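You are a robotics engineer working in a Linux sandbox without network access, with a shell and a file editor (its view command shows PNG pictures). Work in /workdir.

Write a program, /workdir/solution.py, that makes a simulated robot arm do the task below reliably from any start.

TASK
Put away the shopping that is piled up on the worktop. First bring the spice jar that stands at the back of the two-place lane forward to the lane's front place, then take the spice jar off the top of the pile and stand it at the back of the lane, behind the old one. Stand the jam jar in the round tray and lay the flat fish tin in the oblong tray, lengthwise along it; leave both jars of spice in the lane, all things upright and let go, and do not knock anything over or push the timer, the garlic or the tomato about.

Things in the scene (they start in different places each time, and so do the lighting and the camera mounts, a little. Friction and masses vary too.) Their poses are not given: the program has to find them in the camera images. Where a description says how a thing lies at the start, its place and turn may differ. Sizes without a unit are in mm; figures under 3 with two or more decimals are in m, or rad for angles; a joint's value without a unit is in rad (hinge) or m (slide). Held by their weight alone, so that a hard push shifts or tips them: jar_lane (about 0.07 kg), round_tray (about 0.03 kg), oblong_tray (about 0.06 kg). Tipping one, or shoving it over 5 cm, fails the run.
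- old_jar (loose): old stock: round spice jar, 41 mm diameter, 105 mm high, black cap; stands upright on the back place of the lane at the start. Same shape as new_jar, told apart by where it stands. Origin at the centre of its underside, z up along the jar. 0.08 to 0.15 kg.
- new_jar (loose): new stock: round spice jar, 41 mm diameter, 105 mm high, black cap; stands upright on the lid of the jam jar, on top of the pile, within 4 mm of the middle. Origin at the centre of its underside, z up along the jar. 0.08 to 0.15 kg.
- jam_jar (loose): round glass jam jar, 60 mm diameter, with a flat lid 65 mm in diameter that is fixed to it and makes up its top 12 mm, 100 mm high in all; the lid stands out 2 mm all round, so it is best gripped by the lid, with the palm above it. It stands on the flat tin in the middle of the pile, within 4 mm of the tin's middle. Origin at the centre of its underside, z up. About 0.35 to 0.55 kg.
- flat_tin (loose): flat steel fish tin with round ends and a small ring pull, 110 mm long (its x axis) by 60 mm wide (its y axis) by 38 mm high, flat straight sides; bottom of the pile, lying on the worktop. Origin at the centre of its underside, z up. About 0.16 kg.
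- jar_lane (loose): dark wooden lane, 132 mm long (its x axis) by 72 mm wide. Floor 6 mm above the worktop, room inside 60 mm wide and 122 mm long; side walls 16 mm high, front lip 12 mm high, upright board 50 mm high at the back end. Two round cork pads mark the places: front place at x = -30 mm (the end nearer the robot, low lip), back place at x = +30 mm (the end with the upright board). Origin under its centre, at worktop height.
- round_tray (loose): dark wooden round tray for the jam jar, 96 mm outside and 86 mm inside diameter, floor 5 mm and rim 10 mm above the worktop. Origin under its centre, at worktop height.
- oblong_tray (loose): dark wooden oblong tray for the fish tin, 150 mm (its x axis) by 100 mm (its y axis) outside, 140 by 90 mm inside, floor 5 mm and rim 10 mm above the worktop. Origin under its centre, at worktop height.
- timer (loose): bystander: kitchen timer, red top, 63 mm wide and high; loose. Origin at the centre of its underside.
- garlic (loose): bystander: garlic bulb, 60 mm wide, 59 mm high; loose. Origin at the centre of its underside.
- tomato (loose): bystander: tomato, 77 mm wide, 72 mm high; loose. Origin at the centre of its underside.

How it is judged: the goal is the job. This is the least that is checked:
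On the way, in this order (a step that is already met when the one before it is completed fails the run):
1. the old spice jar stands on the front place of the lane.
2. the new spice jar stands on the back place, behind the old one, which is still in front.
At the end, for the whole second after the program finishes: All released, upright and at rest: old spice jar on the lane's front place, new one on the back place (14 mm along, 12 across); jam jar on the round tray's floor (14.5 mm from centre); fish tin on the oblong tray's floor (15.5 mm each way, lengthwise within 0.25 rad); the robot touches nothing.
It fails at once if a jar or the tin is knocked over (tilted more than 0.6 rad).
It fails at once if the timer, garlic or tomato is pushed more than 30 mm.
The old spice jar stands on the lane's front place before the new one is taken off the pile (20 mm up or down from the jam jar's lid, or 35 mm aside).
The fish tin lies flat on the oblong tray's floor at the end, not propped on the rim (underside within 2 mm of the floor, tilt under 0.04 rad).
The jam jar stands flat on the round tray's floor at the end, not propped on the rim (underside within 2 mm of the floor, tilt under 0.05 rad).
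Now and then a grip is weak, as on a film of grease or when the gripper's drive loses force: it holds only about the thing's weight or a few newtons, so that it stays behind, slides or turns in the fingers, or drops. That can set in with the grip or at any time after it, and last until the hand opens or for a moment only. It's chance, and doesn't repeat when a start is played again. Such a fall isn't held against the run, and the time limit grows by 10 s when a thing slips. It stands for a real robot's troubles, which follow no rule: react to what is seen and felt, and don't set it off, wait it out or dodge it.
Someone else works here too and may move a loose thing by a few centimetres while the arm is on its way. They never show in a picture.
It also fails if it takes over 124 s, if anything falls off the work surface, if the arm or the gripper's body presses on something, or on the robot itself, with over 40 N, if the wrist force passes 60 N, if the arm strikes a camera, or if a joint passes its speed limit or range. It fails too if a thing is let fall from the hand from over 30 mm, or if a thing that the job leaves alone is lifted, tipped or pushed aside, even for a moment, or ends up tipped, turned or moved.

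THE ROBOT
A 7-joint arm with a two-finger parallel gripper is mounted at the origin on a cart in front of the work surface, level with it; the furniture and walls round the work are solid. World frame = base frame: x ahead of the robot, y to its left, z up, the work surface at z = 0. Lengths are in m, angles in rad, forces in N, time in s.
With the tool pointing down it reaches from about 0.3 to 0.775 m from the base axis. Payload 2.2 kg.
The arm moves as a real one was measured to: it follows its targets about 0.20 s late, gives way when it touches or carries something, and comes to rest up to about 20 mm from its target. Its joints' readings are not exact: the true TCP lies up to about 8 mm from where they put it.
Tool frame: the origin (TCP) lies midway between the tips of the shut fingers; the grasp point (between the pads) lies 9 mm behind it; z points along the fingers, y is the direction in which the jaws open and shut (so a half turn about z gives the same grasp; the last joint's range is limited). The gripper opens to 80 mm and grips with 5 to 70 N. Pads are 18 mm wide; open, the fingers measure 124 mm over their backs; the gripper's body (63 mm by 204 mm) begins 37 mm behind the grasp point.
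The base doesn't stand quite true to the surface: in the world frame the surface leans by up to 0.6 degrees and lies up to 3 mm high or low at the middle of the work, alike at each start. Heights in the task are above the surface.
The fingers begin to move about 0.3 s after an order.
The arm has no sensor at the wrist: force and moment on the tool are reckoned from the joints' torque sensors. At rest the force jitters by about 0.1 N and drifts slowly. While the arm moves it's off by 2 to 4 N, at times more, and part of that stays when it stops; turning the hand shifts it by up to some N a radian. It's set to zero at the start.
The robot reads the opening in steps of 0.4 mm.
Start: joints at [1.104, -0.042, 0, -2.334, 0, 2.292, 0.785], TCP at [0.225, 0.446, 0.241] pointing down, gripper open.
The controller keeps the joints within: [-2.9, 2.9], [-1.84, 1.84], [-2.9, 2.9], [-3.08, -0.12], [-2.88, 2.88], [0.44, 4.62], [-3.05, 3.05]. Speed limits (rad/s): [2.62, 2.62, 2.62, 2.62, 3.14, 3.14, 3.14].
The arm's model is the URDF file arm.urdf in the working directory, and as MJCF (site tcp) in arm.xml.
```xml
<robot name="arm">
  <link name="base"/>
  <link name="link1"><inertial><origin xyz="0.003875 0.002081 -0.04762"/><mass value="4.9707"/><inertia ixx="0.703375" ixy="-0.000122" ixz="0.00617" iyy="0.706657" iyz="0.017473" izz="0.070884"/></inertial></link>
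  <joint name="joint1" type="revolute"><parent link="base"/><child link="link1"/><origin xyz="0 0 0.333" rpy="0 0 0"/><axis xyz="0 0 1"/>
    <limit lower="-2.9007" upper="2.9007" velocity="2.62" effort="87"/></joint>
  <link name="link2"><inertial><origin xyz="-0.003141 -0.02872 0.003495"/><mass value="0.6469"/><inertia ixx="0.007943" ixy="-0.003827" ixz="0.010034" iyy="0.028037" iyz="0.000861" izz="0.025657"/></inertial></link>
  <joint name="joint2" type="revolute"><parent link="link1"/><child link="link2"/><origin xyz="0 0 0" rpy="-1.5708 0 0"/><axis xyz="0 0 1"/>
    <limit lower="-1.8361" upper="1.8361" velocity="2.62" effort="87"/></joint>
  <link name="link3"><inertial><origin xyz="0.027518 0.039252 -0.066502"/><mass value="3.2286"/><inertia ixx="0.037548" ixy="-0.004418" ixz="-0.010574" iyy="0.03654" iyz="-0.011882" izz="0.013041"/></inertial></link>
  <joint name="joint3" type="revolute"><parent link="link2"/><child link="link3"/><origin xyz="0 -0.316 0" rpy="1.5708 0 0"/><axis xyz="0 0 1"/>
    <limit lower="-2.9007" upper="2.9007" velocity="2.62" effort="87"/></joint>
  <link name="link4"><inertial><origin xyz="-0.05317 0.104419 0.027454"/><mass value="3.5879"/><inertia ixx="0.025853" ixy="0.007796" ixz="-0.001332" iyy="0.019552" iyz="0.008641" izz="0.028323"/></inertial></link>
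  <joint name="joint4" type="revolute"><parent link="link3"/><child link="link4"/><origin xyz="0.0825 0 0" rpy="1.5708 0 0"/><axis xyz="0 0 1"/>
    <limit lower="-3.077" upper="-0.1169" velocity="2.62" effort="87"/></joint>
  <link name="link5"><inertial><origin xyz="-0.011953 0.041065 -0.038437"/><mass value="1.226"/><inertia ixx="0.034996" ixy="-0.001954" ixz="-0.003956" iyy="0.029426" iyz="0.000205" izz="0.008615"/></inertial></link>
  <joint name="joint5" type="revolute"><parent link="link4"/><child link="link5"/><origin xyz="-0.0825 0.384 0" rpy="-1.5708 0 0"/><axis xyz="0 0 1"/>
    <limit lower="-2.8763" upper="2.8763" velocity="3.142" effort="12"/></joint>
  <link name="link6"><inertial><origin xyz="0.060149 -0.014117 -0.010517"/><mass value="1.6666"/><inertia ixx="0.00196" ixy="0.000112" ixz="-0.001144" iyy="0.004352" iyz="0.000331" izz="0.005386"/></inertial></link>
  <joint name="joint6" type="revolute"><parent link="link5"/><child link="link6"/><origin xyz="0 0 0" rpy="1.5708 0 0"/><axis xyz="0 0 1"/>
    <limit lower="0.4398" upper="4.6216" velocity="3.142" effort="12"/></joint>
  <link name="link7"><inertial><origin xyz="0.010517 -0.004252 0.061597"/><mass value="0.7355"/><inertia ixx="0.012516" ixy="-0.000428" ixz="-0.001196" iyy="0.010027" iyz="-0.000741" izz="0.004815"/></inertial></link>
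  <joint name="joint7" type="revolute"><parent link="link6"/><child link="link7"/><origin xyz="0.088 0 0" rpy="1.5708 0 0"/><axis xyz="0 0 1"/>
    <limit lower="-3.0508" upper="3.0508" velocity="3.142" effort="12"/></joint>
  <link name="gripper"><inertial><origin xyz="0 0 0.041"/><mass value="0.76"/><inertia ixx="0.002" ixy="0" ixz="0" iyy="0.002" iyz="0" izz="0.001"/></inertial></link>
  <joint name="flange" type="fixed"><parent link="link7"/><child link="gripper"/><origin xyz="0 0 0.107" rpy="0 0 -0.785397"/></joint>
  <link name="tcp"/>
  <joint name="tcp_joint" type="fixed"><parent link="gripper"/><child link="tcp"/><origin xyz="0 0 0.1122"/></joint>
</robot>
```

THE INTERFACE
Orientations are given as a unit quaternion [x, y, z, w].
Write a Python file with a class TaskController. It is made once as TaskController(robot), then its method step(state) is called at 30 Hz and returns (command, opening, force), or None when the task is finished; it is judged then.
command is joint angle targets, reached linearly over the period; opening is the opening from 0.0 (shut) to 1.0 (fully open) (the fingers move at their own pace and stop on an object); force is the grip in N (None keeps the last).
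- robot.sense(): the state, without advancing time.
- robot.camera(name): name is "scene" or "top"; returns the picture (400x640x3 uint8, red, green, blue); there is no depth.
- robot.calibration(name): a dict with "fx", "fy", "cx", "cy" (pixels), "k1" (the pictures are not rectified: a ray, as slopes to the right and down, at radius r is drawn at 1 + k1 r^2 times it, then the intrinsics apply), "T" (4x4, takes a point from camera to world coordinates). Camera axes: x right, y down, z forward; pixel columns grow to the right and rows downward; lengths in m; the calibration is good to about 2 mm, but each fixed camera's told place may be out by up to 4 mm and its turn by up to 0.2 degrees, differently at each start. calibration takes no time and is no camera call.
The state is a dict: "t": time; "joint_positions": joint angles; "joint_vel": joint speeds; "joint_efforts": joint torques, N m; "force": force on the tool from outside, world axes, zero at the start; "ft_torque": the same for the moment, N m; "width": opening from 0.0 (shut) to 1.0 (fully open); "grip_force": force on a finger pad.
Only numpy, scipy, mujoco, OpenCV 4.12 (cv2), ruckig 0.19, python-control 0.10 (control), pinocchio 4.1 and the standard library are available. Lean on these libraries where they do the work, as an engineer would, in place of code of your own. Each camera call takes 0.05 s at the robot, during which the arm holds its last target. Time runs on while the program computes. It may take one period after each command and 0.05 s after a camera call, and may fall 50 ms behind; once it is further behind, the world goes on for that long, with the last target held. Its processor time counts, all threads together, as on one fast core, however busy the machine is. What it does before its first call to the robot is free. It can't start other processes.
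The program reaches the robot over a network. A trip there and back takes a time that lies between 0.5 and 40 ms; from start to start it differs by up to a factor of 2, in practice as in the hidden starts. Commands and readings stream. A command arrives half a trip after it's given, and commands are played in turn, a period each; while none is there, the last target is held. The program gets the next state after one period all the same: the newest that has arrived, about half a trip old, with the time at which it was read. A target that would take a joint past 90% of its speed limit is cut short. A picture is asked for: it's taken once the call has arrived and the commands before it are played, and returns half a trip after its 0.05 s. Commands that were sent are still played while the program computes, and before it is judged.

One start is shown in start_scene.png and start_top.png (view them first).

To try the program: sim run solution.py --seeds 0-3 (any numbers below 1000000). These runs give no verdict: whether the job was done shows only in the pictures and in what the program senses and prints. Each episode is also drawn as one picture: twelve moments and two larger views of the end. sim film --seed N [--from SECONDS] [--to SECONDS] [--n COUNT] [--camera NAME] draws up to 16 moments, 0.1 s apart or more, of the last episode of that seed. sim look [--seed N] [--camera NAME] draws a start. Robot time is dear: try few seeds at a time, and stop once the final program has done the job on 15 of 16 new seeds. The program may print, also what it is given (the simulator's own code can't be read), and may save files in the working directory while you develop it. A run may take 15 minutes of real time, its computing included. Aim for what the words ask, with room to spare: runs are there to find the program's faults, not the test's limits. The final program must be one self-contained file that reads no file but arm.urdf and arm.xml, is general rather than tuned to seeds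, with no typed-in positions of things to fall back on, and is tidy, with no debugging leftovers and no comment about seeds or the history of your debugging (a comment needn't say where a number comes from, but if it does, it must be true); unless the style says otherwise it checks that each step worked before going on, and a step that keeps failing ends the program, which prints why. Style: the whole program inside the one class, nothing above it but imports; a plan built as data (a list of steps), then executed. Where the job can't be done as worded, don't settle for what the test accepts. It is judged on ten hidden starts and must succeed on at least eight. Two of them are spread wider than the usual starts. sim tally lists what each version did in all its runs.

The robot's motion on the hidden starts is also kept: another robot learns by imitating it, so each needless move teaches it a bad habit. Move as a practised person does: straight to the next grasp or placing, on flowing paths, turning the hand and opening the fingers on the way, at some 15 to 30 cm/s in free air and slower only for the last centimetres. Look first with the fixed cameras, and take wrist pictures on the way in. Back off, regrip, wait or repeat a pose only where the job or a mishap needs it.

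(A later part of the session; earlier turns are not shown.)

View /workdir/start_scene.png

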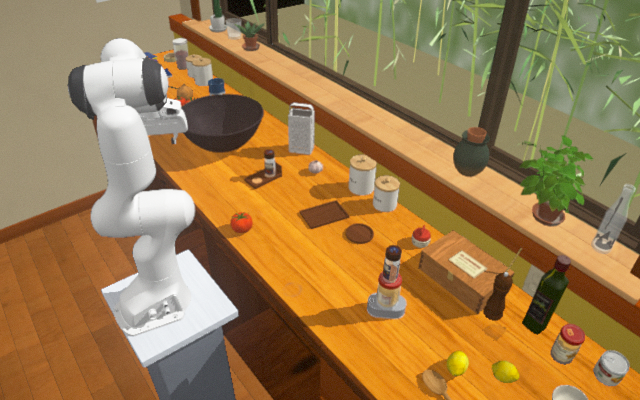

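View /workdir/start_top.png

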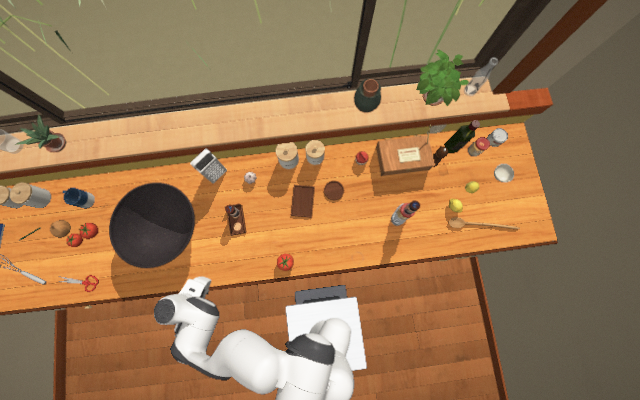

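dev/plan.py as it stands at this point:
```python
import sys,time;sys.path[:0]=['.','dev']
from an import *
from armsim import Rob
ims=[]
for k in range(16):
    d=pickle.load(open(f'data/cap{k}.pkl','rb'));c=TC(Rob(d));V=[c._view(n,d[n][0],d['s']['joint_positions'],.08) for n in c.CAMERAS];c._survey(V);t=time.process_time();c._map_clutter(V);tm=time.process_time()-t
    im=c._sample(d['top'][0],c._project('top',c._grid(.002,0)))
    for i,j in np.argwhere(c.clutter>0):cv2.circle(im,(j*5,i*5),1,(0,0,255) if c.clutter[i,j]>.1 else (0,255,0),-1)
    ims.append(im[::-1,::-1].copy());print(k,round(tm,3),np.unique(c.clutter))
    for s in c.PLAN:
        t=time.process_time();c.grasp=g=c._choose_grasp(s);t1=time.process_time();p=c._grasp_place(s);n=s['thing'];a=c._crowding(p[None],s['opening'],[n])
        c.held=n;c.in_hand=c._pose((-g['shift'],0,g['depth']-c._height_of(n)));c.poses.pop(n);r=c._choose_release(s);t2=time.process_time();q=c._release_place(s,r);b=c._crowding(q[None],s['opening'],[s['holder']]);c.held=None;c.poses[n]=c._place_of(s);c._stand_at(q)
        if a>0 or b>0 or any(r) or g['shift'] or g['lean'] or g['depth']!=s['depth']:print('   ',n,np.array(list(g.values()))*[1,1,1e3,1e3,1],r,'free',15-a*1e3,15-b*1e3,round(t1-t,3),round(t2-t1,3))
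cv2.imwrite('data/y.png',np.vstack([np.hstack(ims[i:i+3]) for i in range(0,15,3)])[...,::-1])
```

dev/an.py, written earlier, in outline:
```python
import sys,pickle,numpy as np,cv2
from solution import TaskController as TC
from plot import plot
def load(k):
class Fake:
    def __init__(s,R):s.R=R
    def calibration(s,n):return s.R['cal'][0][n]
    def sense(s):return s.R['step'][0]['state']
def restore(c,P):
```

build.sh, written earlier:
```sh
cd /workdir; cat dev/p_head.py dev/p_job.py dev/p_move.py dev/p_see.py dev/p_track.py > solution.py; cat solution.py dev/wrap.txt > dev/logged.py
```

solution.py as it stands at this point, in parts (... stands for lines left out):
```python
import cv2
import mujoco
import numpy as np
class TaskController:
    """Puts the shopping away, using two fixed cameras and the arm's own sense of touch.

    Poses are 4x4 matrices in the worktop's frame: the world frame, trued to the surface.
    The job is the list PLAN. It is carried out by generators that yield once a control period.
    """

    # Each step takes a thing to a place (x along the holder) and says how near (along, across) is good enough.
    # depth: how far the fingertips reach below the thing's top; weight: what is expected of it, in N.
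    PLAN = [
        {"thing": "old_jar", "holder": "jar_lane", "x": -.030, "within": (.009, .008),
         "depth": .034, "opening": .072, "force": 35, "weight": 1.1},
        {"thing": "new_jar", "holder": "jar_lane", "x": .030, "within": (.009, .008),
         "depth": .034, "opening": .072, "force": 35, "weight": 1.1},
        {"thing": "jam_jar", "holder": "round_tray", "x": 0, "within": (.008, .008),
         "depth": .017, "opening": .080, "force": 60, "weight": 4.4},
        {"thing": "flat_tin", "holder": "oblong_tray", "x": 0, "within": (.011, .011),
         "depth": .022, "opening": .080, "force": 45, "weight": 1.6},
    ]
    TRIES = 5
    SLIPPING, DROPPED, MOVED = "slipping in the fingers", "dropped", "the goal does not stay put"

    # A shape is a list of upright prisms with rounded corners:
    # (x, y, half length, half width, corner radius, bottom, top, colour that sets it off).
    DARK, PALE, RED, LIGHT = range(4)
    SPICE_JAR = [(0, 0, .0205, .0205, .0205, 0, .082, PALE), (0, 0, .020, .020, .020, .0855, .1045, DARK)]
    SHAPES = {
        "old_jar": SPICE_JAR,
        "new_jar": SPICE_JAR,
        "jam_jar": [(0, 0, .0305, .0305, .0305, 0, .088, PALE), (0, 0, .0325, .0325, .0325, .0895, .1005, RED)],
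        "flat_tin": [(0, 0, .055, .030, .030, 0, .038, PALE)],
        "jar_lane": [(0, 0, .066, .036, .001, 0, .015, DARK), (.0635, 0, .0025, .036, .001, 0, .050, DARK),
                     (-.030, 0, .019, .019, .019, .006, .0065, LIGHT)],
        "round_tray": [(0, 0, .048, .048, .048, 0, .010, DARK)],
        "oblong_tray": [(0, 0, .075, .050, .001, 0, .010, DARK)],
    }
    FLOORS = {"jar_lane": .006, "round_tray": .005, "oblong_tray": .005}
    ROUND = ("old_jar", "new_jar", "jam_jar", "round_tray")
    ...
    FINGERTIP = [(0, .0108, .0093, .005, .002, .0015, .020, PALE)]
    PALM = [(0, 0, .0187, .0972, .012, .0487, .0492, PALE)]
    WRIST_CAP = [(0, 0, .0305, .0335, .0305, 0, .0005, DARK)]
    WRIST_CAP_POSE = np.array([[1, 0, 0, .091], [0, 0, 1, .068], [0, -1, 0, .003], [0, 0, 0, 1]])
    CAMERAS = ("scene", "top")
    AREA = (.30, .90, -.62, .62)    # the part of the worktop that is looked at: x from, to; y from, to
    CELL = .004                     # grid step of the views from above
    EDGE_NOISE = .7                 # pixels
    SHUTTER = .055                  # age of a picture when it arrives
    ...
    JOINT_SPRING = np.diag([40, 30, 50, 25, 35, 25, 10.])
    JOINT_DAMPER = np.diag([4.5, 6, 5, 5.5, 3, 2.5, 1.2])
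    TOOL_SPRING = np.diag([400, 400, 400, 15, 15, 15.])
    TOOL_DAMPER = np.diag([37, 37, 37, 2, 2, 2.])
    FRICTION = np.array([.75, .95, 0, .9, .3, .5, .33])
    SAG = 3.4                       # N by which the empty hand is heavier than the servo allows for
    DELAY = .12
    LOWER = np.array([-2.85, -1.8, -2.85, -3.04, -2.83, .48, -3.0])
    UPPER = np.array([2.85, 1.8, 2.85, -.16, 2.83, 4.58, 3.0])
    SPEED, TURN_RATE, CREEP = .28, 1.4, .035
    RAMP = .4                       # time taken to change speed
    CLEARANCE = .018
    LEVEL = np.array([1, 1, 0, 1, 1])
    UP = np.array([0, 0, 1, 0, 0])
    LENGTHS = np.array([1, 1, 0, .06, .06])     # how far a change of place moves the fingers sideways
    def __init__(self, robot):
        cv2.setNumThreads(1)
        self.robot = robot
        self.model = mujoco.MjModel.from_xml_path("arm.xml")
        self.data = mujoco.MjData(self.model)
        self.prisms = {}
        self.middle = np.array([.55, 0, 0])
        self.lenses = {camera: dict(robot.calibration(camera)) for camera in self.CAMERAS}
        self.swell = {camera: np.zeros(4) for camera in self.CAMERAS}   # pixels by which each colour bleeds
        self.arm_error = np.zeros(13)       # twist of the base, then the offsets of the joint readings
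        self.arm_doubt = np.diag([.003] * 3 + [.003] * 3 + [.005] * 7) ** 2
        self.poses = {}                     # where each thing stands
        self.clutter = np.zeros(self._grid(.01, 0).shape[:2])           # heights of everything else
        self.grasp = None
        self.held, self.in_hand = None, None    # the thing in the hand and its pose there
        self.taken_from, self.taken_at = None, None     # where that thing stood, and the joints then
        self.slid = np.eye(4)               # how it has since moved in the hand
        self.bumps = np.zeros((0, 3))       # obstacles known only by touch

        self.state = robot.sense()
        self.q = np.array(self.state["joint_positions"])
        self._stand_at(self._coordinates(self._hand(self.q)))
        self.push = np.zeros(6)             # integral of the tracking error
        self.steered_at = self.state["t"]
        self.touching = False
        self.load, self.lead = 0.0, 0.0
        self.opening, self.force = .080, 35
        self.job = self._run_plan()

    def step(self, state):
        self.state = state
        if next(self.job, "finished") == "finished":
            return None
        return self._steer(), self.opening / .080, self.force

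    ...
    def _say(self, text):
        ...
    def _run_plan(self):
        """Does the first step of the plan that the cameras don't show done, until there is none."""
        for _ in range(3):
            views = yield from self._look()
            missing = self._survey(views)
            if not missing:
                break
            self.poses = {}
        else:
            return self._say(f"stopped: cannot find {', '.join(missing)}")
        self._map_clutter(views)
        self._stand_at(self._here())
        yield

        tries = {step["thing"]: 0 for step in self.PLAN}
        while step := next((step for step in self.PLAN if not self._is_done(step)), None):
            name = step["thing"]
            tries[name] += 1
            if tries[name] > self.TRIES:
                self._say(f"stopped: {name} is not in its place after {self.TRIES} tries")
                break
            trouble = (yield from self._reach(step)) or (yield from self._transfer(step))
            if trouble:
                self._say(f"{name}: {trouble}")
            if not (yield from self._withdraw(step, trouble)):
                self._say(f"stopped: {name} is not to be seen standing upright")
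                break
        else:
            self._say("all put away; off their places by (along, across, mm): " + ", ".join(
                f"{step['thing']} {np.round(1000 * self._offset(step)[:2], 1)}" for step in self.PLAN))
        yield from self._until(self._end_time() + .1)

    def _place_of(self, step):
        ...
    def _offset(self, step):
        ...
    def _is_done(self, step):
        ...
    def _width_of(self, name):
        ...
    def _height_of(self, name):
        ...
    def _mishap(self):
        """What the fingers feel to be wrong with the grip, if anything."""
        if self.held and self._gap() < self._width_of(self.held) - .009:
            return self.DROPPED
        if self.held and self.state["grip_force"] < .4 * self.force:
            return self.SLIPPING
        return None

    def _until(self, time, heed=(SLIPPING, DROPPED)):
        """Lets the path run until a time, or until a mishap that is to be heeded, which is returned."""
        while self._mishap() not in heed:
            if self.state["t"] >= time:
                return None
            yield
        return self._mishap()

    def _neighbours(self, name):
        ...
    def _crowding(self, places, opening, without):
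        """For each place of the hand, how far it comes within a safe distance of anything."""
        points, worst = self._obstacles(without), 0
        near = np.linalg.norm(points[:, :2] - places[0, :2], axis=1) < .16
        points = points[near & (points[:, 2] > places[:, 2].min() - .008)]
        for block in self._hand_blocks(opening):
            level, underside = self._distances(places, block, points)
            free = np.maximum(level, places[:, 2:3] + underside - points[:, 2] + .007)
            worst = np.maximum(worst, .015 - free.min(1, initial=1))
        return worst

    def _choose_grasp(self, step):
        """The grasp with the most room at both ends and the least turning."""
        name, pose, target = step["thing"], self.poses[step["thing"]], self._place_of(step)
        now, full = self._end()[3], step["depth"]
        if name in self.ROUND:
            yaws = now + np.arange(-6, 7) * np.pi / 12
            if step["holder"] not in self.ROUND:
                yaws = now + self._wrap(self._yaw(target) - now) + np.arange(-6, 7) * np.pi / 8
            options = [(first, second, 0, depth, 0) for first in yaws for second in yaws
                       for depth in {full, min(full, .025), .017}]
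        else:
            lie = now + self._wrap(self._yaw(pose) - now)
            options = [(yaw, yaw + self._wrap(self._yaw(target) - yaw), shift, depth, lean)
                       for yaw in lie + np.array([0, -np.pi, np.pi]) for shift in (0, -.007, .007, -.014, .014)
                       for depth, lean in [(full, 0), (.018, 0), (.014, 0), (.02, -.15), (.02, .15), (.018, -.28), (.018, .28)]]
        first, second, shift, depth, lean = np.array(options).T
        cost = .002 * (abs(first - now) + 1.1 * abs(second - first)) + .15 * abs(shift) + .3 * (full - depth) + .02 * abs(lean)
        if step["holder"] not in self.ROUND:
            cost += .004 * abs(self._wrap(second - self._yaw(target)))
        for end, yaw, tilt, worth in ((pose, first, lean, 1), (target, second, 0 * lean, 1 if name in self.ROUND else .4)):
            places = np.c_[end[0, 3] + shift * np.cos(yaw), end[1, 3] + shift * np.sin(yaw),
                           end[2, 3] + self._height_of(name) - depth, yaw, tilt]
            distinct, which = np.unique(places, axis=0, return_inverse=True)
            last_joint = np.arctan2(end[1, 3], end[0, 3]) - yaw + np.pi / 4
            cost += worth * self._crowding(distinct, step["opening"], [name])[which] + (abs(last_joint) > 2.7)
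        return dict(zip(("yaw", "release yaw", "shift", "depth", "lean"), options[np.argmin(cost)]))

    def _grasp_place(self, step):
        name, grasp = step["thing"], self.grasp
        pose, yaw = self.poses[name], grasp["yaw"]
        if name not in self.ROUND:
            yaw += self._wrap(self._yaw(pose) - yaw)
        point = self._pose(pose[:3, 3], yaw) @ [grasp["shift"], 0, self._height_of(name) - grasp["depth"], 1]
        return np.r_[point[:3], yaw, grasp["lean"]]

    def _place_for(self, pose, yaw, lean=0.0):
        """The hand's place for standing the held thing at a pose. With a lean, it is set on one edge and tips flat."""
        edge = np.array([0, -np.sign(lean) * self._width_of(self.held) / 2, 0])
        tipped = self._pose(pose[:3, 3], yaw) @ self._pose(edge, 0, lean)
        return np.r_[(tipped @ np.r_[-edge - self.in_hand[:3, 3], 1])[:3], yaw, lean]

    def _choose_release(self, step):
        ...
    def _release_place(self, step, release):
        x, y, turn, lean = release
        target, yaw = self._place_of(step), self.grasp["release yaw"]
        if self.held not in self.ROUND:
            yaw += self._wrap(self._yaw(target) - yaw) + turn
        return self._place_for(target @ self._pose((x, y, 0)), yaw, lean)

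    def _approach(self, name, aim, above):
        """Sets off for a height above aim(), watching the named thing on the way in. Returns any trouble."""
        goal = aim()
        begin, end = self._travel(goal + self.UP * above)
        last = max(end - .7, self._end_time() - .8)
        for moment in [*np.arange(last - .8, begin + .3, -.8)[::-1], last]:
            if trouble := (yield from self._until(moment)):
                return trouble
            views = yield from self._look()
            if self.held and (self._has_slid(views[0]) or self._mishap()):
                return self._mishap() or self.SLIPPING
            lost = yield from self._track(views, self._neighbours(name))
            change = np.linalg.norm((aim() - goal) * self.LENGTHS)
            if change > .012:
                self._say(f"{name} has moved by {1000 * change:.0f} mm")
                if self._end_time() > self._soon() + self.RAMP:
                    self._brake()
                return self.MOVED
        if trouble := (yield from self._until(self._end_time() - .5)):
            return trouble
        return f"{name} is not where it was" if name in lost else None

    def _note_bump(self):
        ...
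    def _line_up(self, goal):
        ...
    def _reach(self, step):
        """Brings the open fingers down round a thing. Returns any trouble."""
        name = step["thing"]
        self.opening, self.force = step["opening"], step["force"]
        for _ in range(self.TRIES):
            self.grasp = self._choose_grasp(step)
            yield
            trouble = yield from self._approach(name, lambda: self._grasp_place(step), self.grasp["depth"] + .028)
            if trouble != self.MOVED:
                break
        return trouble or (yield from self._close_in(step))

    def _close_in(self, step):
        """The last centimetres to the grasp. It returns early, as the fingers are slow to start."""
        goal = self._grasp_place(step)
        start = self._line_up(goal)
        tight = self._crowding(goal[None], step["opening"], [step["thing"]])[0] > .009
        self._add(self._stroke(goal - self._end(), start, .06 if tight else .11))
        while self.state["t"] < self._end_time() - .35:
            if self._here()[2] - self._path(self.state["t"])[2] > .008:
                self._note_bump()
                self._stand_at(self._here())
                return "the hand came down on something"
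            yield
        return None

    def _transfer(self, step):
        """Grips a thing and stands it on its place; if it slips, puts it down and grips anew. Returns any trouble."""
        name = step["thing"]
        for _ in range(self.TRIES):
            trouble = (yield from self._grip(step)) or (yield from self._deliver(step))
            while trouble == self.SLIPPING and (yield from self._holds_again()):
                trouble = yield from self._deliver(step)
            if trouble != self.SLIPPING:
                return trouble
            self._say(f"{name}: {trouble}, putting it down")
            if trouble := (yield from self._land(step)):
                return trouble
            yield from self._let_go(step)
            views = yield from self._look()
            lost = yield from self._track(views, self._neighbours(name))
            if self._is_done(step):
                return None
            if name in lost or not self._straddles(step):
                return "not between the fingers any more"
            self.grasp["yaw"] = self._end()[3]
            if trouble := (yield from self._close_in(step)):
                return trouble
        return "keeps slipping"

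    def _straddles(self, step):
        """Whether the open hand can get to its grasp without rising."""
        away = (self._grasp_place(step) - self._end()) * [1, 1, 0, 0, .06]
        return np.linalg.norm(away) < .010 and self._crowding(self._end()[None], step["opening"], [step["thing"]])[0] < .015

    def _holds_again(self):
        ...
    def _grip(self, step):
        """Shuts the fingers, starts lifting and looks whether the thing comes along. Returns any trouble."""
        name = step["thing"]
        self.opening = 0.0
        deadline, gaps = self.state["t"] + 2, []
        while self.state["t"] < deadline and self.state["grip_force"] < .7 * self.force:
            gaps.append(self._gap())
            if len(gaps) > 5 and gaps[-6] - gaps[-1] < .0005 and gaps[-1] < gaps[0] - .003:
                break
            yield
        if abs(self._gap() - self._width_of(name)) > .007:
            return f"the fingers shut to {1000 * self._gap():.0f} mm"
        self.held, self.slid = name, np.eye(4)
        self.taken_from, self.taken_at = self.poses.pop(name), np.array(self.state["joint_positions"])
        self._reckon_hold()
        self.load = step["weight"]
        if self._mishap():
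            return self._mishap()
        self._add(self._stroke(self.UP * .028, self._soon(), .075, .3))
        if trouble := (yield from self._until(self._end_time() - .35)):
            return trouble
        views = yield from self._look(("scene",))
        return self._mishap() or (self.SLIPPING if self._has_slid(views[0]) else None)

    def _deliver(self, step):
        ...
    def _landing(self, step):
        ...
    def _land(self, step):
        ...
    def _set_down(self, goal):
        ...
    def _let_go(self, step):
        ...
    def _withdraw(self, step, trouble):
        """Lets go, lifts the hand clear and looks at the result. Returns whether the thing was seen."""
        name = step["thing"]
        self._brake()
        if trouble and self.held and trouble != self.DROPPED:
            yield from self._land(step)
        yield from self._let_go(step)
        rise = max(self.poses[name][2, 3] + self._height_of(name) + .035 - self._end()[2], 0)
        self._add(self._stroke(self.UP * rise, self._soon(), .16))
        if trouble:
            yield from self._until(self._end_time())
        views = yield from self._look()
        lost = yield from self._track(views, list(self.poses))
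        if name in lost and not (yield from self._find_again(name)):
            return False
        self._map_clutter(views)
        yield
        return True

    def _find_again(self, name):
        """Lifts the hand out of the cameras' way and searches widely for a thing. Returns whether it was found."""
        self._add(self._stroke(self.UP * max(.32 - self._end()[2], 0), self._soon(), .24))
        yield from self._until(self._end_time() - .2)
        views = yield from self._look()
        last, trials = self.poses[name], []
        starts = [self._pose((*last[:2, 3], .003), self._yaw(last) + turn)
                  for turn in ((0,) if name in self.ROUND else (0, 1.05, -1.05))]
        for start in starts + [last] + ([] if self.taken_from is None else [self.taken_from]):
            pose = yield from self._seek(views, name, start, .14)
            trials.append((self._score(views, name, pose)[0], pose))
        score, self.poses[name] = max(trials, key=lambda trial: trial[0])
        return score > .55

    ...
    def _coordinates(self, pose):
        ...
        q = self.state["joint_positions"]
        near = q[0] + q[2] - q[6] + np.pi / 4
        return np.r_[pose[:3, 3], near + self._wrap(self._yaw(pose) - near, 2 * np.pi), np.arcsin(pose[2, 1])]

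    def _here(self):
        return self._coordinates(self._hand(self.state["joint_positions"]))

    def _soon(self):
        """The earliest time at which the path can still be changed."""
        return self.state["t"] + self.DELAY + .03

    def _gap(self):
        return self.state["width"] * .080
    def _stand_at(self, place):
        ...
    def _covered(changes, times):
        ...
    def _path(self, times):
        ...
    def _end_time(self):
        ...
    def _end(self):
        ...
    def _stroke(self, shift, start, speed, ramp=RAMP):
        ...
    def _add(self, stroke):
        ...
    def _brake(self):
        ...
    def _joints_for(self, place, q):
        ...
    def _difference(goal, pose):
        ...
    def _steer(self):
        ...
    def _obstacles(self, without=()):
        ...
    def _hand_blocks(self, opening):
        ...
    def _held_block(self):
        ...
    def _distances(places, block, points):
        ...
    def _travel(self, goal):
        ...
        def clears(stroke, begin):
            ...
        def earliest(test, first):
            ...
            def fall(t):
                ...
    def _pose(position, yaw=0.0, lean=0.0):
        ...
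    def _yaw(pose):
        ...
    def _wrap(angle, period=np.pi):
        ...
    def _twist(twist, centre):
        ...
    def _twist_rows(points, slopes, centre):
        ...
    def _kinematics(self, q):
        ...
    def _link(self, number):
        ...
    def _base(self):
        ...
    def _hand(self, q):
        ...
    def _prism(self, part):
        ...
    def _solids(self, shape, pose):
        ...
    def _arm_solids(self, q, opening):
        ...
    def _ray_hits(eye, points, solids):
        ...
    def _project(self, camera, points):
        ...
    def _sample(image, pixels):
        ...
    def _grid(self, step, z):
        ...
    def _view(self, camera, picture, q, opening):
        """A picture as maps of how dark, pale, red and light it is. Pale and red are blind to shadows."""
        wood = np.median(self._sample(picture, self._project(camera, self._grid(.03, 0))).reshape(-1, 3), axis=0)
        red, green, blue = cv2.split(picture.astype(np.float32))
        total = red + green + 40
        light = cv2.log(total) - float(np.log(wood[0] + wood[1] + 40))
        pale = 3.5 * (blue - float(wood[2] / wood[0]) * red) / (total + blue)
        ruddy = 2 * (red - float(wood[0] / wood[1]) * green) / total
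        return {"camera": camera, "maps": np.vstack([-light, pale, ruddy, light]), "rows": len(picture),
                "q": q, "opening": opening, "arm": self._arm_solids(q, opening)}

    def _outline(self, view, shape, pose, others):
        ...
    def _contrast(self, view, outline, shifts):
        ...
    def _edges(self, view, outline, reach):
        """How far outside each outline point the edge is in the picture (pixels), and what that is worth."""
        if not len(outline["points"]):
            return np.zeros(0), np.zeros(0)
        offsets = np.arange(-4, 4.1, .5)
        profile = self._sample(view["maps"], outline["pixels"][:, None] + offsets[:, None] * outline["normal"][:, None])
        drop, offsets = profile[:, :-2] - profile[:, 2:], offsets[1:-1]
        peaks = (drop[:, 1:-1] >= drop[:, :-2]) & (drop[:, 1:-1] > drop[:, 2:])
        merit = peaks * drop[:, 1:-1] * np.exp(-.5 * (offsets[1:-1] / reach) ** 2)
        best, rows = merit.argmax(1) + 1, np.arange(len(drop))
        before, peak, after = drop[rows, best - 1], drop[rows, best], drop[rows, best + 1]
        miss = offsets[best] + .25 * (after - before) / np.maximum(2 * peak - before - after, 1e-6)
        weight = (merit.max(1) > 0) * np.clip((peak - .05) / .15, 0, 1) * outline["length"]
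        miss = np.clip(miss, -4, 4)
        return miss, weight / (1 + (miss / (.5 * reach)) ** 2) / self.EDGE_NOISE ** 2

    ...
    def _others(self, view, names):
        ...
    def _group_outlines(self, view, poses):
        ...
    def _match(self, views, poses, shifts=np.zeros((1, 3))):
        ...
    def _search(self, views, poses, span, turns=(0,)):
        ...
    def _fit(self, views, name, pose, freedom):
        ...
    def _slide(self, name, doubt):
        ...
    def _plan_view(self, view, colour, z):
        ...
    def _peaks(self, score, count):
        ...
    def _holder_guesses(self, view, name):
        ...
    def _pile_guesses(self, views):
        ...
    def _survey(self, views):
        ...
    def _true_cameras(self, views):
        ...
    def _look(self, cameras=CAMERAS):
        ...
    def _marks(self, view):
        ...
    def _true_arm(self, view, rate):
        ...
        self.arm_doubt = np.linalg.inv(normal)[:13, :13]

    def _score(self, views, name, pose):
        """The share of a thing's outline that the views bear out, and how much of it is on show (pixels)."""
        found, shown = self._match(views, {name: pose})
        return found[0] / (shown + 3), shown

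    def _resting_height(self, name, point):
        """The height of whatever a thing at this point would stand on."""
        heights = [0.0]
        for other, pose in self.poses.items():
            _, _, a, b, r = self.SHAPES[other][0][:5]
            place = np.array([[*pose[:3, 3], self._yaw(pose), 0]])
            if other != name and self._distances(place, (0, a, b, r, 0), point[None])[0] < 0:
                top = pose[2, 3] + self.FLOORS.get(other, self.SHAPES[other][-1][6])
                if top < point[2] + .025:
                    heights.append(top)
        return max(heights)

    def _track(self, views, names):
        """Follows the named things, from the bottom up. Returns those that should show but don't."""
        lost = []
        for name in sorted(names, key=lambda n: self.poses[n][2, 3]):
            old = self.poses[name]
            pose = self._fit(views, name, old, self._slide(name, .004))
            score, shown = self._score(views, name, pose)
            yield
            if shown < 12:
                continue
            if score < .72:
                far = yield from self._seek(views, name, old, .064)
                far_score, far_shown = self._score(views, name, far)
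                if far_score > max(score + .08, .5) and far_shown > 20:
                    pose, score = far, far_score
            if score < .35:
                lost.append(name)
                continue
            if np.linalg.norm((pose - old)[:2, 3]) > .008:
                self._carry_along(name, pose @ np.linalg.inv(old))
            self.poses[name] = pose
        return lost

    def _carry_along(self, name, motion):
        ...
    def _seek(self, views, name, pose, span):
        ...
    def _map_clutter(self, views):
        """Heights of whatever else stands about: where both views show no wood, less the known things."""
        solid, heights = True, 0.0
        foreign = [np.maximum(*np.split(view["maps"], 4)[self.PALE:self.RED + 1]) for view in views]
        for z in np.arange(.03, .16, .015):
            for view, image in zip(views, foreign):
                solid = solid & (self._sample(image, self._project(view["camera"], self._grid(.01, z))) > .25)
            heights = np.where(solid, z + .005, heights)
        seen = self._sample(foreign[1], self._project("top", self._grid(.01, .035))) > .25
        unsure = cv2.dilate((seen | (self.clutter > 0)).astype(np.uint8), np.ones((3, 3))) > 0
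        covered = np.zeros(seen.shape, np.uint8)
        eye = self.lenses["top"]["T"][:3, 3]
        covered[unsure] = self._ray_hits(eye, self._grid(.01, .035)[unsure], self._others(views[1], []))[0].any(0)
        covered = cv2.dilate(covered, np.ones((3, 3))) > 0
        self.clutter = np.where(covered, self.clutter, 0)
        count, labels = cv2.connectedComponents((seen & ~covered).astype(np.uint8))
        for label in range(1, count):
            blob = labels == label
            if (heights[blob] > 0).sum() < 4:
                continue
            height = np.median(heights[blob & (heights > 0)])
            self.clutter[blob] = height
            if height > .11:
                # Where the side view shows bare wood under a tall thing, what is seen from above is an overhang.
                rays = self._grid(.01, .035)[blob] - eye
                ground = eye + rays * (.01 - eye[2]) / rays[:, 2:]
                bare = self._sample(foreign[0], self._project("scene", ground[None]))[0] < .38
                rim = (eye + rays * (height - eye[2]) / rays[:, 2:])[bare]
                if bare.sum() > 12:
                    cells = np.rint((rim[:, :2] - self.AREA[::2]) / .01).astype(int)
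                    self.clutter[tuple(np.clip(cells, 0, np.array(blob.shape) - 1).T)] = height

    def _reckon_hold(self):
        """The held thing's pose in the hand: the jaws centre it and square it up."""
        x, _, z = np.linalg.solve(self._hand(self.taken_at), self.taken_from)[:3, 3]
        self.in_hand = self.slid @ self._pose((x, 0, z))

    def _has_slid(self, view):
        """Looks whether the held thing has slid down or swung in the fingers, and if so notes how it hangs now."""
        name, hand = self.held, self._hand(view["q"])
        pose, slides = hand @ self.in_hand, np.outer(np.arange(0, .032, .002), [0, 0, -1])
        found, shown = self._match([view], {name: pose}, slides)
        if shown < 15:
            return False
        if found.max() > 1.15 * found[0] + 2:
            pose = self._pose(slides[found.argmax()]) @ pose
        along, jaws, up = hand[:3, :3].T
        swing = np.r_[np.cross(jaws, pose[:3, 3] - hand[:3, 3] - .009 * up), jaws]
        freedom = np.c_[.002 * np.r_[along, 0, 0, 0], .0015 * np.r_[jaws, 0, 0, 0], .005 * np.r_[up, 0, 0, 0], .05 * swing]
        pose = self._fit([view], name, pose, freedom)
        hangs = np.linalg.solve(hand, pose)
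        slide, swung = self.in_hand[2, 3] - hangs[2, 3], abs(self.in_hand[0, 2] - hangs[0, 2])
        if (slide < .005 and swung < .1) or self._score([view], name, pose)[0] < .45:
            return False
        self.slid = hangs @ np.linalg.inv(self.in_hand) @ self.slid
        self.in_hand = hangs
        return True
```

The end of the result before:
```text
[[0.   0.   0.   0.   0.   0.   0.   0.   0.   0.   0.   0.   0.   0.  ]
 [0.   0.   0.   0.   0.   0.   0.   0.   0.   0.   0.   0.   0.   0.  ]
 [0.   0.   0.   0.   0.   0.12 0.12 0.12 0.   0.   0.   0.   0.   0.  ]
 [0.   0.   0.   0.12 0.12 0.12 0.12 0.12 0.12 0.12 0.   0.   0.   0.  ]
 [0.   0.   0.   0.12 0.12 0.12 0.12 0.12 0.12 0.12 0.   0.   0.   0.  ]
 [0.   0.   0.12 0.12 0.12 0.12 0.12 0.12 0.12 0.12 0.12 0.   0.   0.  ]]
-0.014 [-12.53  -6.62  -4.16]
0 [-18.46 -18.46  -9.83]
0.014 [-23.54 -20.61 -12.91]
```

```bash
cd /workdir; python - <<'E'
exec(open('dev/ed.py').read())
# crowding: contact counts far more than a thin margin
sub(J,'''            worst = np.maximum(worst, .015 - free.min(1, initial=1))
        return worst
''','''            worst = np.maximum(worst, .015 - free.min(1, initial=1))
        return worst + 4 * np.maximum(worst - .010, 0)
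''')
sub(J,'how far it comes within a safe distance of anything."""','how far it comes within 15 mm of anything; the last 5 mm count fivefold."""')
sub(J,"1 if name in self.ROUND else .4)","1 if name in self.ROUND else .15)")
sub(J,'[step["thing"]])[0] < .015','[step["thing"]])[0] < .08')
sub(J,'start, .06 if tight else .11))','start, .075 if tight else np.clip(2 * (self._end() - goal)[2], .11, .18)))')
# level tin in a leaning grip
cut(J,"    def _place_for","    def _approach",'''    def _place_for(self, pose, yaw, tilt=0.0):
        """The hand's place for standing the held thing at a pose. With a tilt, it is set on one edge and tips flat."""
        edge = np.array([0, -np.sign(tilt) * self._width_of(self.held) / 2, 0])
        origin = self._pose(pose[:3, 3], yaw) @ self._pose(edge, 0, tilt) @ np.r_[-edge, 1]
        lean = tilt - np.arcsin(self.in_hand[2, 1])
        return np.r_[(origin - self._pose((0, 0, 0), yaw, lean) @ self.in_hand[:, 3])[:3], yaw, lean]

    def _choose_release(self, step):
        """How the held thing is to be set down, as (x, y, turn, tilt): the tin may go aside and tilt to make room."""
        if self.held in self.ROUND:
            return step.get("aside", 0), 0, 0, 0
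        options = [(x, y, turn, tilt) for x in (0, -.006, .006) for y in (0, -.004, .004, -.007, .007)
                   for turn in (0, -.07, .07) for tilt in (0, -.12, .12, -.24, .24, -.36, .36)
                   if abs(y) + .05 * abs(turn) < .008]
        places = np.array([self._release_place(step, option) for option in options])
        cost = self._crowding(places, step["opening"], [step["holder"]]) + abs(np.array(options)) @ [.3, .4, .025, .025]
        return options[np.argmin(cost + (abs(places[:, 4]) > .4))]

    def _release_place(self, step, release):
        x, y, turn, tilt = release
        target, yaw = self._place_of(step), self.grasp["release yaw"]
        if self.held not in self.ROUND:
            yaw += self._wrap(self._yaw(target) - yaw) + turn
        return self._place_for(target @ self._pose((x, y, 0)), yaw, tilt)

''')
sub(H,'"x": .030, "within": (.009, .008),','"x": .030, "within": (.009, .008), "aside": -.002,')
sub(H,"weight: what is expected of it, in N.\n","weight: what is expected of it, in N;\n    # aside: a bias along the holder, away from the lane's board.\n")
cut(T,'''        """The held thing's pose in the hand''','''    def _has_slid''','''        """The held thing's pose in the hand. The jaws centre it, but friction can keep it askew to leaning jaws."""
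        taken = np.linalg.solve(self._hand(self.taken_at), self.taken_from)
        askew = -self.grasp["lean"] if self._gap() > self._width_of(self.held) + .0006 else 0
        self.in_hand = self.slid @ self._pose((taken[0, 3], 0, 0), 0, askew) @ self._pose((0, 0, taken[2, 3]))

''')
sub(T,'''        if (slide < .005 and swung < .1) or self._score([view], name, pose)[0] < .45:
            return False
''','''        if slide < .005 and swung < .12:
            return False
        if self._score([view], name, pose)[0] < max(.5, self._score([view], name, hand @ self.in_hand)[0] + .1):
            return False
''')
# edges against a background of the same colour
sub(H,"    DARK, PALE, RED, LIGHT = range(4)\n","    DARK, PALE, RED, LIGHT = range(4)\n    BLENDS_IN = np.array([1.15, .55, .4, 9])    # against a background with more of its colour, an edge doesn't show\n")
sub(S,'''        miss = np.clip(miss, -4, 4)
''','''        weight *= profile[rows, np.minimum(best + 5, profile.shape[1] - 1)] < self.BLENDS_IN[outline["colour"]]
        miss = np.clip(miss, -4, 4)
''')
cut(T,"        found, shown = self._match(views, {name: pose})\n        return found[0]","    def _resting_height",'''        found = shown = 0.0
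        for view in views:
            outline = self._outline(view, self.SHAPES[name], pose, self._others(view, [name]))
            if len(outline["points"]):
                behind = self._sample(view["maps"], (outline["pixels"] + 2 * outline["normal"])[None])[0]
                outline["length"] *= behind < self.BLENDS_IN[outline["colour"]]
                found += self._contrast(view, outline, np.zeros((1, 3)))[0]
                shown += outline["length"].sum()
        return found / (shown + 3), shown

''')
# clutter: tall fixtures stay, heights do not grow behind the arm
sub(T,"        self.clutter = np.where(covered, self.clutter, 0)\n","        known, self.clutter = self.clutter, np.where(covered | (self.clutter > .11), self.clutter, 0)\n")
sub(T,'''            height = np.median(heights[blob & (heights > 0)])
''','''            height = known[blob].max() or np.median(heights[blob & (heights > 0)])
''')
# cheaper pictures
cut(S,"        red, green, blue = cv2.split","        return {\"camera\"",'''        (red, green, blue, total), maps = self.scratch, self.maps[camera]
        dark, pale, ruddy, light = np.split(maps, 4)
        self.scratch[:3] = picture.transpose(2, 0, 1)
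        cv2.addWeighted(red, 1, green, 1, 40, total)
        cv2.log(total, light)
        light -= np.log(wood[0] + wood[1] + 40)
        np.negative(light, out=dark)
        cv2.addWeighted(red, 2, green, -2 * wood[0] / wood[1], 0, ruddy)
        ruddy /= total
        total += blue
        cv2.addWeighted(blue, 3.5, red, -3.5 * wood[2] / wood[0], 0, pale)
        pale /= total
''')
sub(S,'"maps": np.vstack([-light, pale, ruddy, light])','"maps": maps')
sub(H,"        self.prisms = {}\n","        self.prisms = {}\n        self.scratch = np.ones((4, 400, 640), np.float32)\n        self.maps = {camera: np.ones((4 * 400, 640), np.float32) for camera in self.CAMERAS}\n")
# path clock
import re
for f in (J,M):
    s=open(f).read();s=s.replace('self.state["t"]','self._now()');open(f,'w').write(s)
sub(M,'''    def _soon(self):''','''    def _now(self):
        """The path's clock, which waits when the commands have been held up."""
        return self.state["t"] - self.held_up

    def _soon(self):''')
sub(H,'''        self.state = state
''','''        self.held_up += max(state["t"] - self.state["t"] - .07, 0)
        self.state = state
''')
sub(H,"        self.state = robot.sense()\n","        self.state, self.held_up = robot.sense(), 0.0\n")
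sub('dev/wrap.txt',"self._path(self.state['t'])","self._path(self._now())")
# lift flows into the carry
sub(J,"self._stroke(self.UP * .028, self._soon(), .075, .3)","self._stroke(self.UP * .032, self._soon(), .07)")
sub(J,"self._until(self._end_time() - .35)):\n            return trouble\n        views = yield from self._look((\"scene\",))","self._until(self._end_time() - .48)):\n            return trouble\n        views = yield from self._look((\"scene\",))")
# the step before is checked once more on the way to the next; the last one with the hand clear
sub(J,"    def _approach(self, name, aim, above):\n        \"\"\"Sets off for a height above aim(), watching the named thing on the way in. Returns any trouble.\"\"\"",
"    def _approach(self, name, aim, above, earlier=()):\n        \"\"\"Sets off for a height above aim(), watching the named thing and earlier steps' work. Returns any trouble.\"\"\"")
sub(J,'''            lost = yield from self._track(views, self._neighbours(name))
            change''','''            watched = [name] + [step["thing"] for step in earlier]
            lost = yield from self._track(views, {other for thing in watched for other in self._neighbours(thing)})
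            if not all(map(self._is_done, earlier)):
                return "the step before has come undone"
            change''')
sub(J,'''self.grasp["depth"] + .028)''','''self.grasp["depth"] + .028, earlier)''')
sub(J,'''        for _ in range(self.TRIES):
            self.grasp = self._choose_grasp''','''        earlier = self.PLAN[:self.PLAN.index(step)][-1:]
        for _ in range(self.TRIES):
            self.grasp = self._choose_grasp''')
sub(J,'''        rise = max(self.poses[name][2, 3] + self._height_of(name) + .035 - self._end()[2], 0)
''','''        finished = all(map(self._is_done, self.PLAN))
        rise = max(self.poses[name][2, 3] + self._height_of(name) + (.07 if finished else .035) - self._end()[2], 0)
''')
sub(J,'''        if trouble:
            yield from self._until(self._end_time())
''','''        if trouble or finished:
            yield from self._until(self._end_time() - .35)
''')
sub(J,"last = max(end - .7, self._end_time() - .8)","last = max(end - .75, self._end_time() - .85)")
sub(T,"sorted(names, key=lambda n: self.poses[n][2, 3])","sorted(names, key=lambda n: (self.poses[n][2, 3], n))")
E
sh dev/build.sh; OMP_NUM_THREADS=1 python dev/plan.py | grep '^  '
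cat > dev/perturb.py <<'E'
# replay logged looks with wrong beliefs: does tracking recover, and does it stay put otherwise?
import sys,time,copy;sys.path[:0]=['.','dev']
from an import *
rng=np.random.default_rng(1)
def run(g):
    n=0
    try:
        while 1:next(g);n+=1
    except StopIteration as e:return e.value,n
st={}
for k in sys.argv[1:]:
    R=load(k);c=TC(Fake(R));Ps=R['pic']
    for i in range(2,len(Ps)-2):
        A,B=Ps[i],Ps[i+1]
        if A['camera']!='top' or B['camera']!='scene' or B['state']['t']-A['state']['t']>.2:continue
        vt=restore(c,A);vs=restore(c,B);V=[vs,vt];true=copy.deepcopy(B['poses'])
        c.poses=copy.deepcopy(true);lost,_=run(c._track(V,list(true)))
        for n in true:
            e=np.linalg.norm((c.poses[n]-true[n])[:3,3])
            if e>.004 or n in lost:print('still',k,round(B['state']['t'],1),n,round(e*1e3,1),lost)
        true=copy.deepcopy(c.poses)
        for n in true:
            if true[n][2,3]>.003:continue
            H=c._hand(vs['q']);near=np.linalg.norm((H-true[n])[:2,3])<.2
            if not near:continue
            a=rng.uniform(0,7);m=c._twist(np.r_[rng.uniform(.012,.045)*np.array([np.cos(a),np.sin(a),0]),0,0,rng.uniform(-.25,.25)],true[n][:3,3])
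            c.poses=copy.deepcopy(true);c._carry_along(n,m);c.poses[n]=m@true[n];names=c._neighbours(n);shown=c._score(V,n,c.poses[n])[1]
            lost,y=run(c._track(V,names))
            e={o:round(1e3*np.linalg.norm((c.poses[o]-true[o])[:3,3])) for o in names};dy=0 if n in c.ROUND else c._wrap(c._yaw(c.poses[n])-c._yaw(true[n]))
            ok=max(e.values())<=4 and abs(dy)<.06;st.setdefault(n,[]).append(ok)
            if not ok:print('moved',k,round(B['state']['t'],1),n,e,round(dy,2),lost,'shown',round(shown),'held',c.held,'dist',round(np.linalg.norm((H-true[n])[:2,3]),3))
print({n:(sum(v),len(v)) for n,v in st.items()})
E
OMP_NUM_THREADS=1 python dev/perturb.py 221b 0081 e6ba 14f7
```

```text
    new_jar [ 0.32  0.32  0.   34.    0.  ] (-0.002, 0, 0, 0) free [15.] [15.] 0.004 0.001
    new_jar [-0.35 -0.35  0.   34.    0.  ] (-0.002, 0, 0, 0) free [15.] [15.] 0.003 0.001
    new_jar [-0.28 -0.28  0.   34.    0.  ] (-0.002, 0, 0, 0) free [15.] [15.] 0.003 0.001
    new_jar [ 0.06  0.06  0.   34.    0.  ] (-0.002, 0, 0, 0) free [15.] [15.] 0.005 0.001
    new_jar [-0.15 -0.15  0.   34.    0.  ] (-0.002, 0, 0, 0) free [15.] [15.] 0.004 0.001
    flat_tin [-1.36 -0.19 14.   18.    0.28] (0.006, -0.007, 0, 0.36) free [5.51] [-14.81] 0.005 0.021
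    new_jar [-0.31 -0.31  0.   34.    0.  ] (-0.002, 0, 0, 0) free [15.] [15.] 0.003 0.001
    new_jar [-0.09 -0.09  0.   34.    0.  ] (-0.002, 0, 0, 0) free [15.] [15.] 0.007 0.001
    new_jar [-0.19 -0.19  0.   34.    0.  ] (-0.002, 0, 0, 0) free [15.] [15.] 0.004 0.001
    new_jar [ 0.2  0.2  0.  34.   0. ] (-0.002, 0, 0, 0) free [15.] [15.] 0.004 0.001
    new_jar [ 0.58  0.58  0.   34.    0.  ] (-0.002, 0, 0, 0) free [15.] [15.] 0.005 0.001
    new_jar [-0.25 -0.25  0.   34.    0.  ] (-0.002, 0, 0, 0) free [15.] [15.] 0.003 0.0
    new_jar [-0.32 -0.32  0.   34.    0.  ] (-0.002, 0, 0, 0) free [15.] [15.] 0.007 0.001
    new_jar [-0.22 -0.22  0.   34.    0.  ] (-0.002, 0, 0, 0) free [15.] [15.] 0.005 0.001
    flat_tin [ 1.28  0.03  0.   20.    0.15] (0, 0, 0, 0) free [15.] [15.] 0.004 0.024
    new_jar [ 0.23  0.23  0.   34.    0.  ] (-0.002, 0, 0, 0) free [15.] [14.8] 0.005 0.001
    new_jar [ 0.26  0.26  0.   34.    0.  ] (-0.002, 0, 0, 0) free [15.] [15.] 0.004 0.001
    new_jar [-0.31 -0.31  0.   34.    0.  ] (-0.002, 0, 0, 0) free [15.] [15.] 0.006 0.001
moved 0081 10.8 flat_tin {'jam_jar': 0, 'new_jar': 1, 'flat_tin': 4} -0.08 [] shown 29 held None dist 0.004
moved 0081 13.9 flat_tin {'jam_jar': 6, 'flat_tin': 6} 0.03 [] shown 50 held new_jar dist 0.146
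still e6ba 29.4 new_jar 10.6 []
moved 14f7 8.8 flat_tin {'jam_jar': 0, 'new_jar': 0, 'flat_tin': 6} -0.03 [] shown 69 held None dist 0.086
moved 14f7 11.9 flat_tin {'jam_jar': 0, 'flat_tin': 4} -0.19 [] shown 67 held new_jar dist 0.164
still 14f7 22.5 old_jar 0.0 ['old_jar']
moved 14f7 25.9 jar_lane {'jar_lane': 2, 'old_jar': 0, 'new_jar': 0} 0.06 [] shown 85 held flat_tin dist 0.095
{'jar_lane': (np.int64(36), 37), 'flat_tin': (np.int64(19), 23), 'round_tray': (33, 33), 'oblong_tray': (np.int64(8), 8)}
```

```bash
cd /workdir; cat > dev/one.py <<'E'
import sys;sys.path[:0]=['.','dev']
from an import *
ims=[]
for a in sys.argv[1:]:
    k,t,n=a.split(',');R=load(k);c=TC(Fake(R));Ps=R['pic'];i=min((i for i in range(len(Ps)) if Ps[i]['camera']=='scene'),key=lambda i:abs(Ps[i]['state']['t']-float(t)))
    for P in Ps[i-1:i+1]:
        v=restore(c,P);print(a,P['camera'],c._score([v],n,c.poses[n]));ims.append(draw(c,v,P['picture'],c.poses[n][:3,3]+[0,0,.05],[c._outline(v,c.SHAPES[n],c.poses[n],c._others(v,[n]))],S=6))
cv2.imwrite('data/y.png',np.vstack([np.hstack(ims[i:i+2]) for i in range(0,len(ims),2)])[...,::-1])
E
python dev/one.py e6ba,29.4,new_jar 14f7,22.5,old_jar
```

View /workdir/data/y.png

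```text
e6ba,29.4,new_jar top (np.float64(0.5058705559886661), np.float64(14.651122720316343))
e6ba,29.4,new_jar scene (0.0, 0.0)
14f7,22.5,old_jar top (np.float64(0.25227065131128007), np.float64(7.835383388484017))
14f7,22.5,old_jar scene (np.float64(0.32608836893029675), np.float64(3.220751575178378))
```

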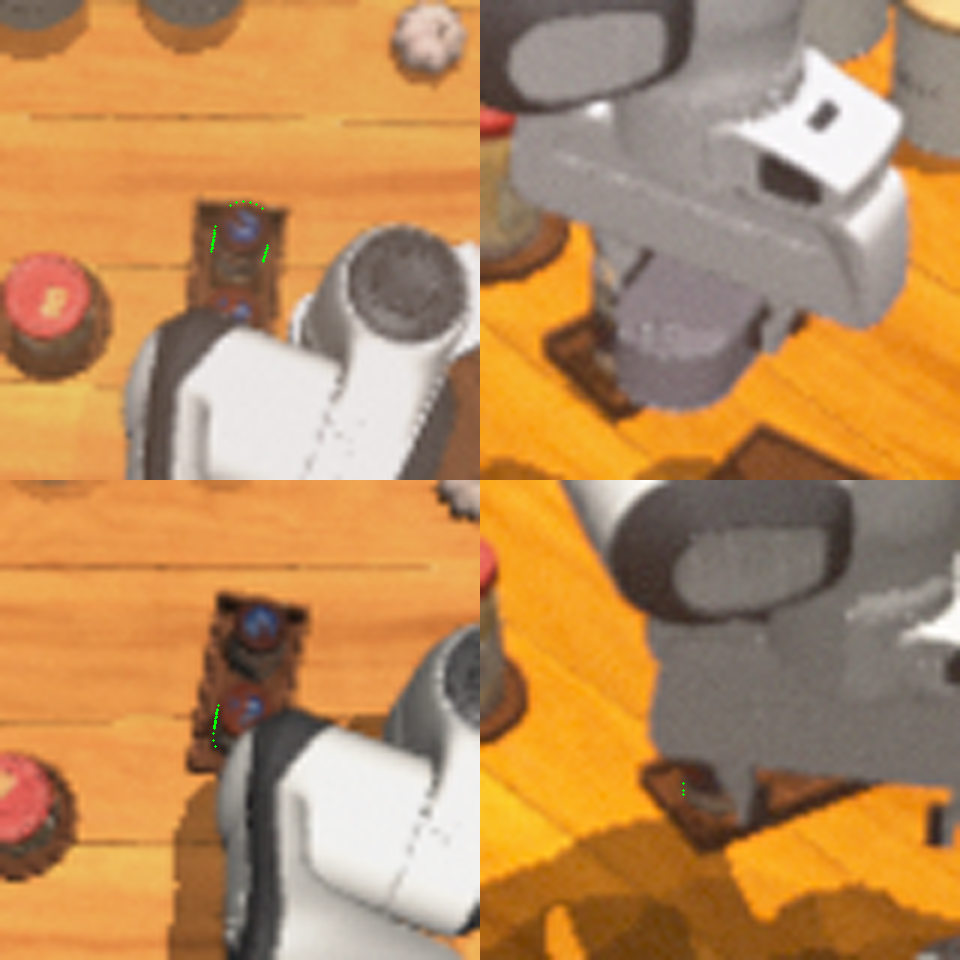

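```bash
cd /workdir; python - <<'E'
exec(open('dev/ed.py').read())
sub(T,"if shown < 12:","if shown < 24:")
sub(T,"far_shown > 20","far_shown > 30")
sub(J,'''        if name in lost and not (yield from self._find_again(name)):
            return False
''','''        for other in lost:
            if (other == name or trouble) and not (yield from self._find_again(other)):
                return other
''')
sub(J,'''        yield
        return True
''','''        yield
        return None
''')
sub(J,"Returns whether the thing was seen.","Returns the name of a thing that has gone.")
sub(J,'''            if not (yield from self._withdraw(step, trouble)):
                self._say(f"stopped: {name} is not''','''            if gone := (yield from self._withdraw(step, trouble)):
                self._say(f"stopped: {gone} is not''')
cut(J,"        starts = [self._pose((*last","            pose = yield from self._seek(views, name, start",'''        starts = [self._pose((*last[:2, 3], 0), self._yaw(last) + turn)
                  for turn in ((0,) if name in self.ROUND else (0, 1.05, -1.05))]
        if name not in self.FLOORS:
            starts += [pose for pose in (last, self.taken_from) if pose is not None]
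        for start in starts:
''')
sub(J,'''        earlier = self.PLAN[''','''        self.taken_from = None
        earlier = self.PLAN[''')
E
sh dev/build.sh; sim run dev/logged.py --seeds 20-27 | grep -v drawn
```

```text
seed 20: ran (36.67 s, 0.72 s of it while the program computed)
  peaks (forces smoothed over 0.04 s; joint_speed as a share of its limit): {'wrist_N': 6.96, 'joint_speed': 0.38}; upsets: ['round_tray was moved 26 mm at 2.6 s']
  printed:
    log c91b
     35.3 s: all put away; off their places by (along, across, mm): old_jar [-0.7 -0.3], new_jar [-2.9 -1. ], jam_jar [ 1.3 -2.4], flat_tin [0.3 0.5]
seed 21: ran (34.88 s, 0.58 s of it while the program computed)
  peaks (forces smoothed over 0.04 s; joint_speed as a share of its limit): {'wrist_N': 9.04, 'joint_speed': 0.38}
  printed:
    log a50d
      6.6 s: old_jar was stopped short of its place
     33.6 s: all put away; off their places by (along, across, mm): old_jar [-0.   2.6], new_jar [1.5 3.4], jam_jar [2.3 3.6], flat_tin [1.4 0.2]
seed 22: ran (32.87 s, 0.42 s of it while the program computed)
  peaks (forces smoothed over 0.04 s; joint_speed as a share of its limit): {'wrist_N': 7.75, 'joint_speed': 0.39}
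  printed:
    log 65d0
     31.6 s: all put away; off their places by (along, across, mm): old_jar [1.4 0.6], new_jar [-0.3 -1.6], jam_jar [ 0.6 -2.3], flat_tin [0.9 1.4]
seed 23: ran (41.99 s, 0.58 s of it while the program computed)
  peaks (forces smoothed over 0.04 s; joint_speed as a share of its limit): {'wrist_N': 8.82, 'joint_speed': 0.41}; upsets: ['round_tray was moved 27 mm at 3.2 s']
  printed:
    log 5570
     40.7 s: all put away; off their places by (along, across, mm): old_jar [1.5 1.3], new_jar [0.4 1.6], jam_jar [2.4 2.5], flat_tin [ 1.1 -8.5]
seed 24: ran (32.36 s, 0.42 s of it while the program computed)
  peaks (forces smoothed over 0.04 s; joint_speed as a share of its limit): {'wrist_N': 10.4, 'joint_speed': 0.41}; upsets: ['round_tray was moved 35 mm at 19.8 s']
  printed:
    log ffbc
     20.4 s: round_tray has moved by 34 mm
     31.0 s: all put away; off their places by (along, across, mm): old_jar [ 0.5 -0.9], new_jar [ 1.2 -0.6], jam_jar [ 2.6 -1.3], flat_tin [ 1.9 -1.3]
seed 25: ran (31.08 s, 0.41 s of it while the program computed)
  peaks (forces smoothed over 0.04 s; joint_speed as a share of its limit): {'wrist_N': 10.26, 'joint_speed': 0.37}
  printed:
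    log 7744
     29.8 s: all put away; off their places by (along, across, mm): old_jar [-0.2 -0. ], new_jar [ 1.8 -0.5], jam_jar [ 0.7 -0.4], flat_tin [1.9 1.9]
seed 26: ran (34.07 s, 0.4 s of it while the program computed)
  peaks (forces smoothed over 0.04 s; joint_speed as a share of its limit): {'wrist_N': 8.32, 'joint_speed': 0.31}
  printed:
    log 62b0
     32.8 s: all put away; off their places by (along, across, mm): old_jar [ 2.  -0.3], new_jar [-0.2 -0.8], jam_jar [ 0.7 -0.5], flat_tin [1.6 0.9]
seed 27: ran (30.55 s, 0.32 s of it while the program computed)
  peaks (forces smoothed over 0.04 s; joint_speed as a share of its limit): {'wrist_N': 8.46, 'joint_speed': 0.44}; upsets: ['round_tray was moved 32 mm at 17.1 s']
  printed:
    log d7a4
     17.7 s: round_tray has moved by 31 mm
     29.2 s: all put away; off their places by (along, across, mm): old_jar [1.2 0.1], new_jar [ 1.3 -1.7], jam_jar [ 0.9 -3.1], flat_tin [-0.5  1.1]
8 run
```

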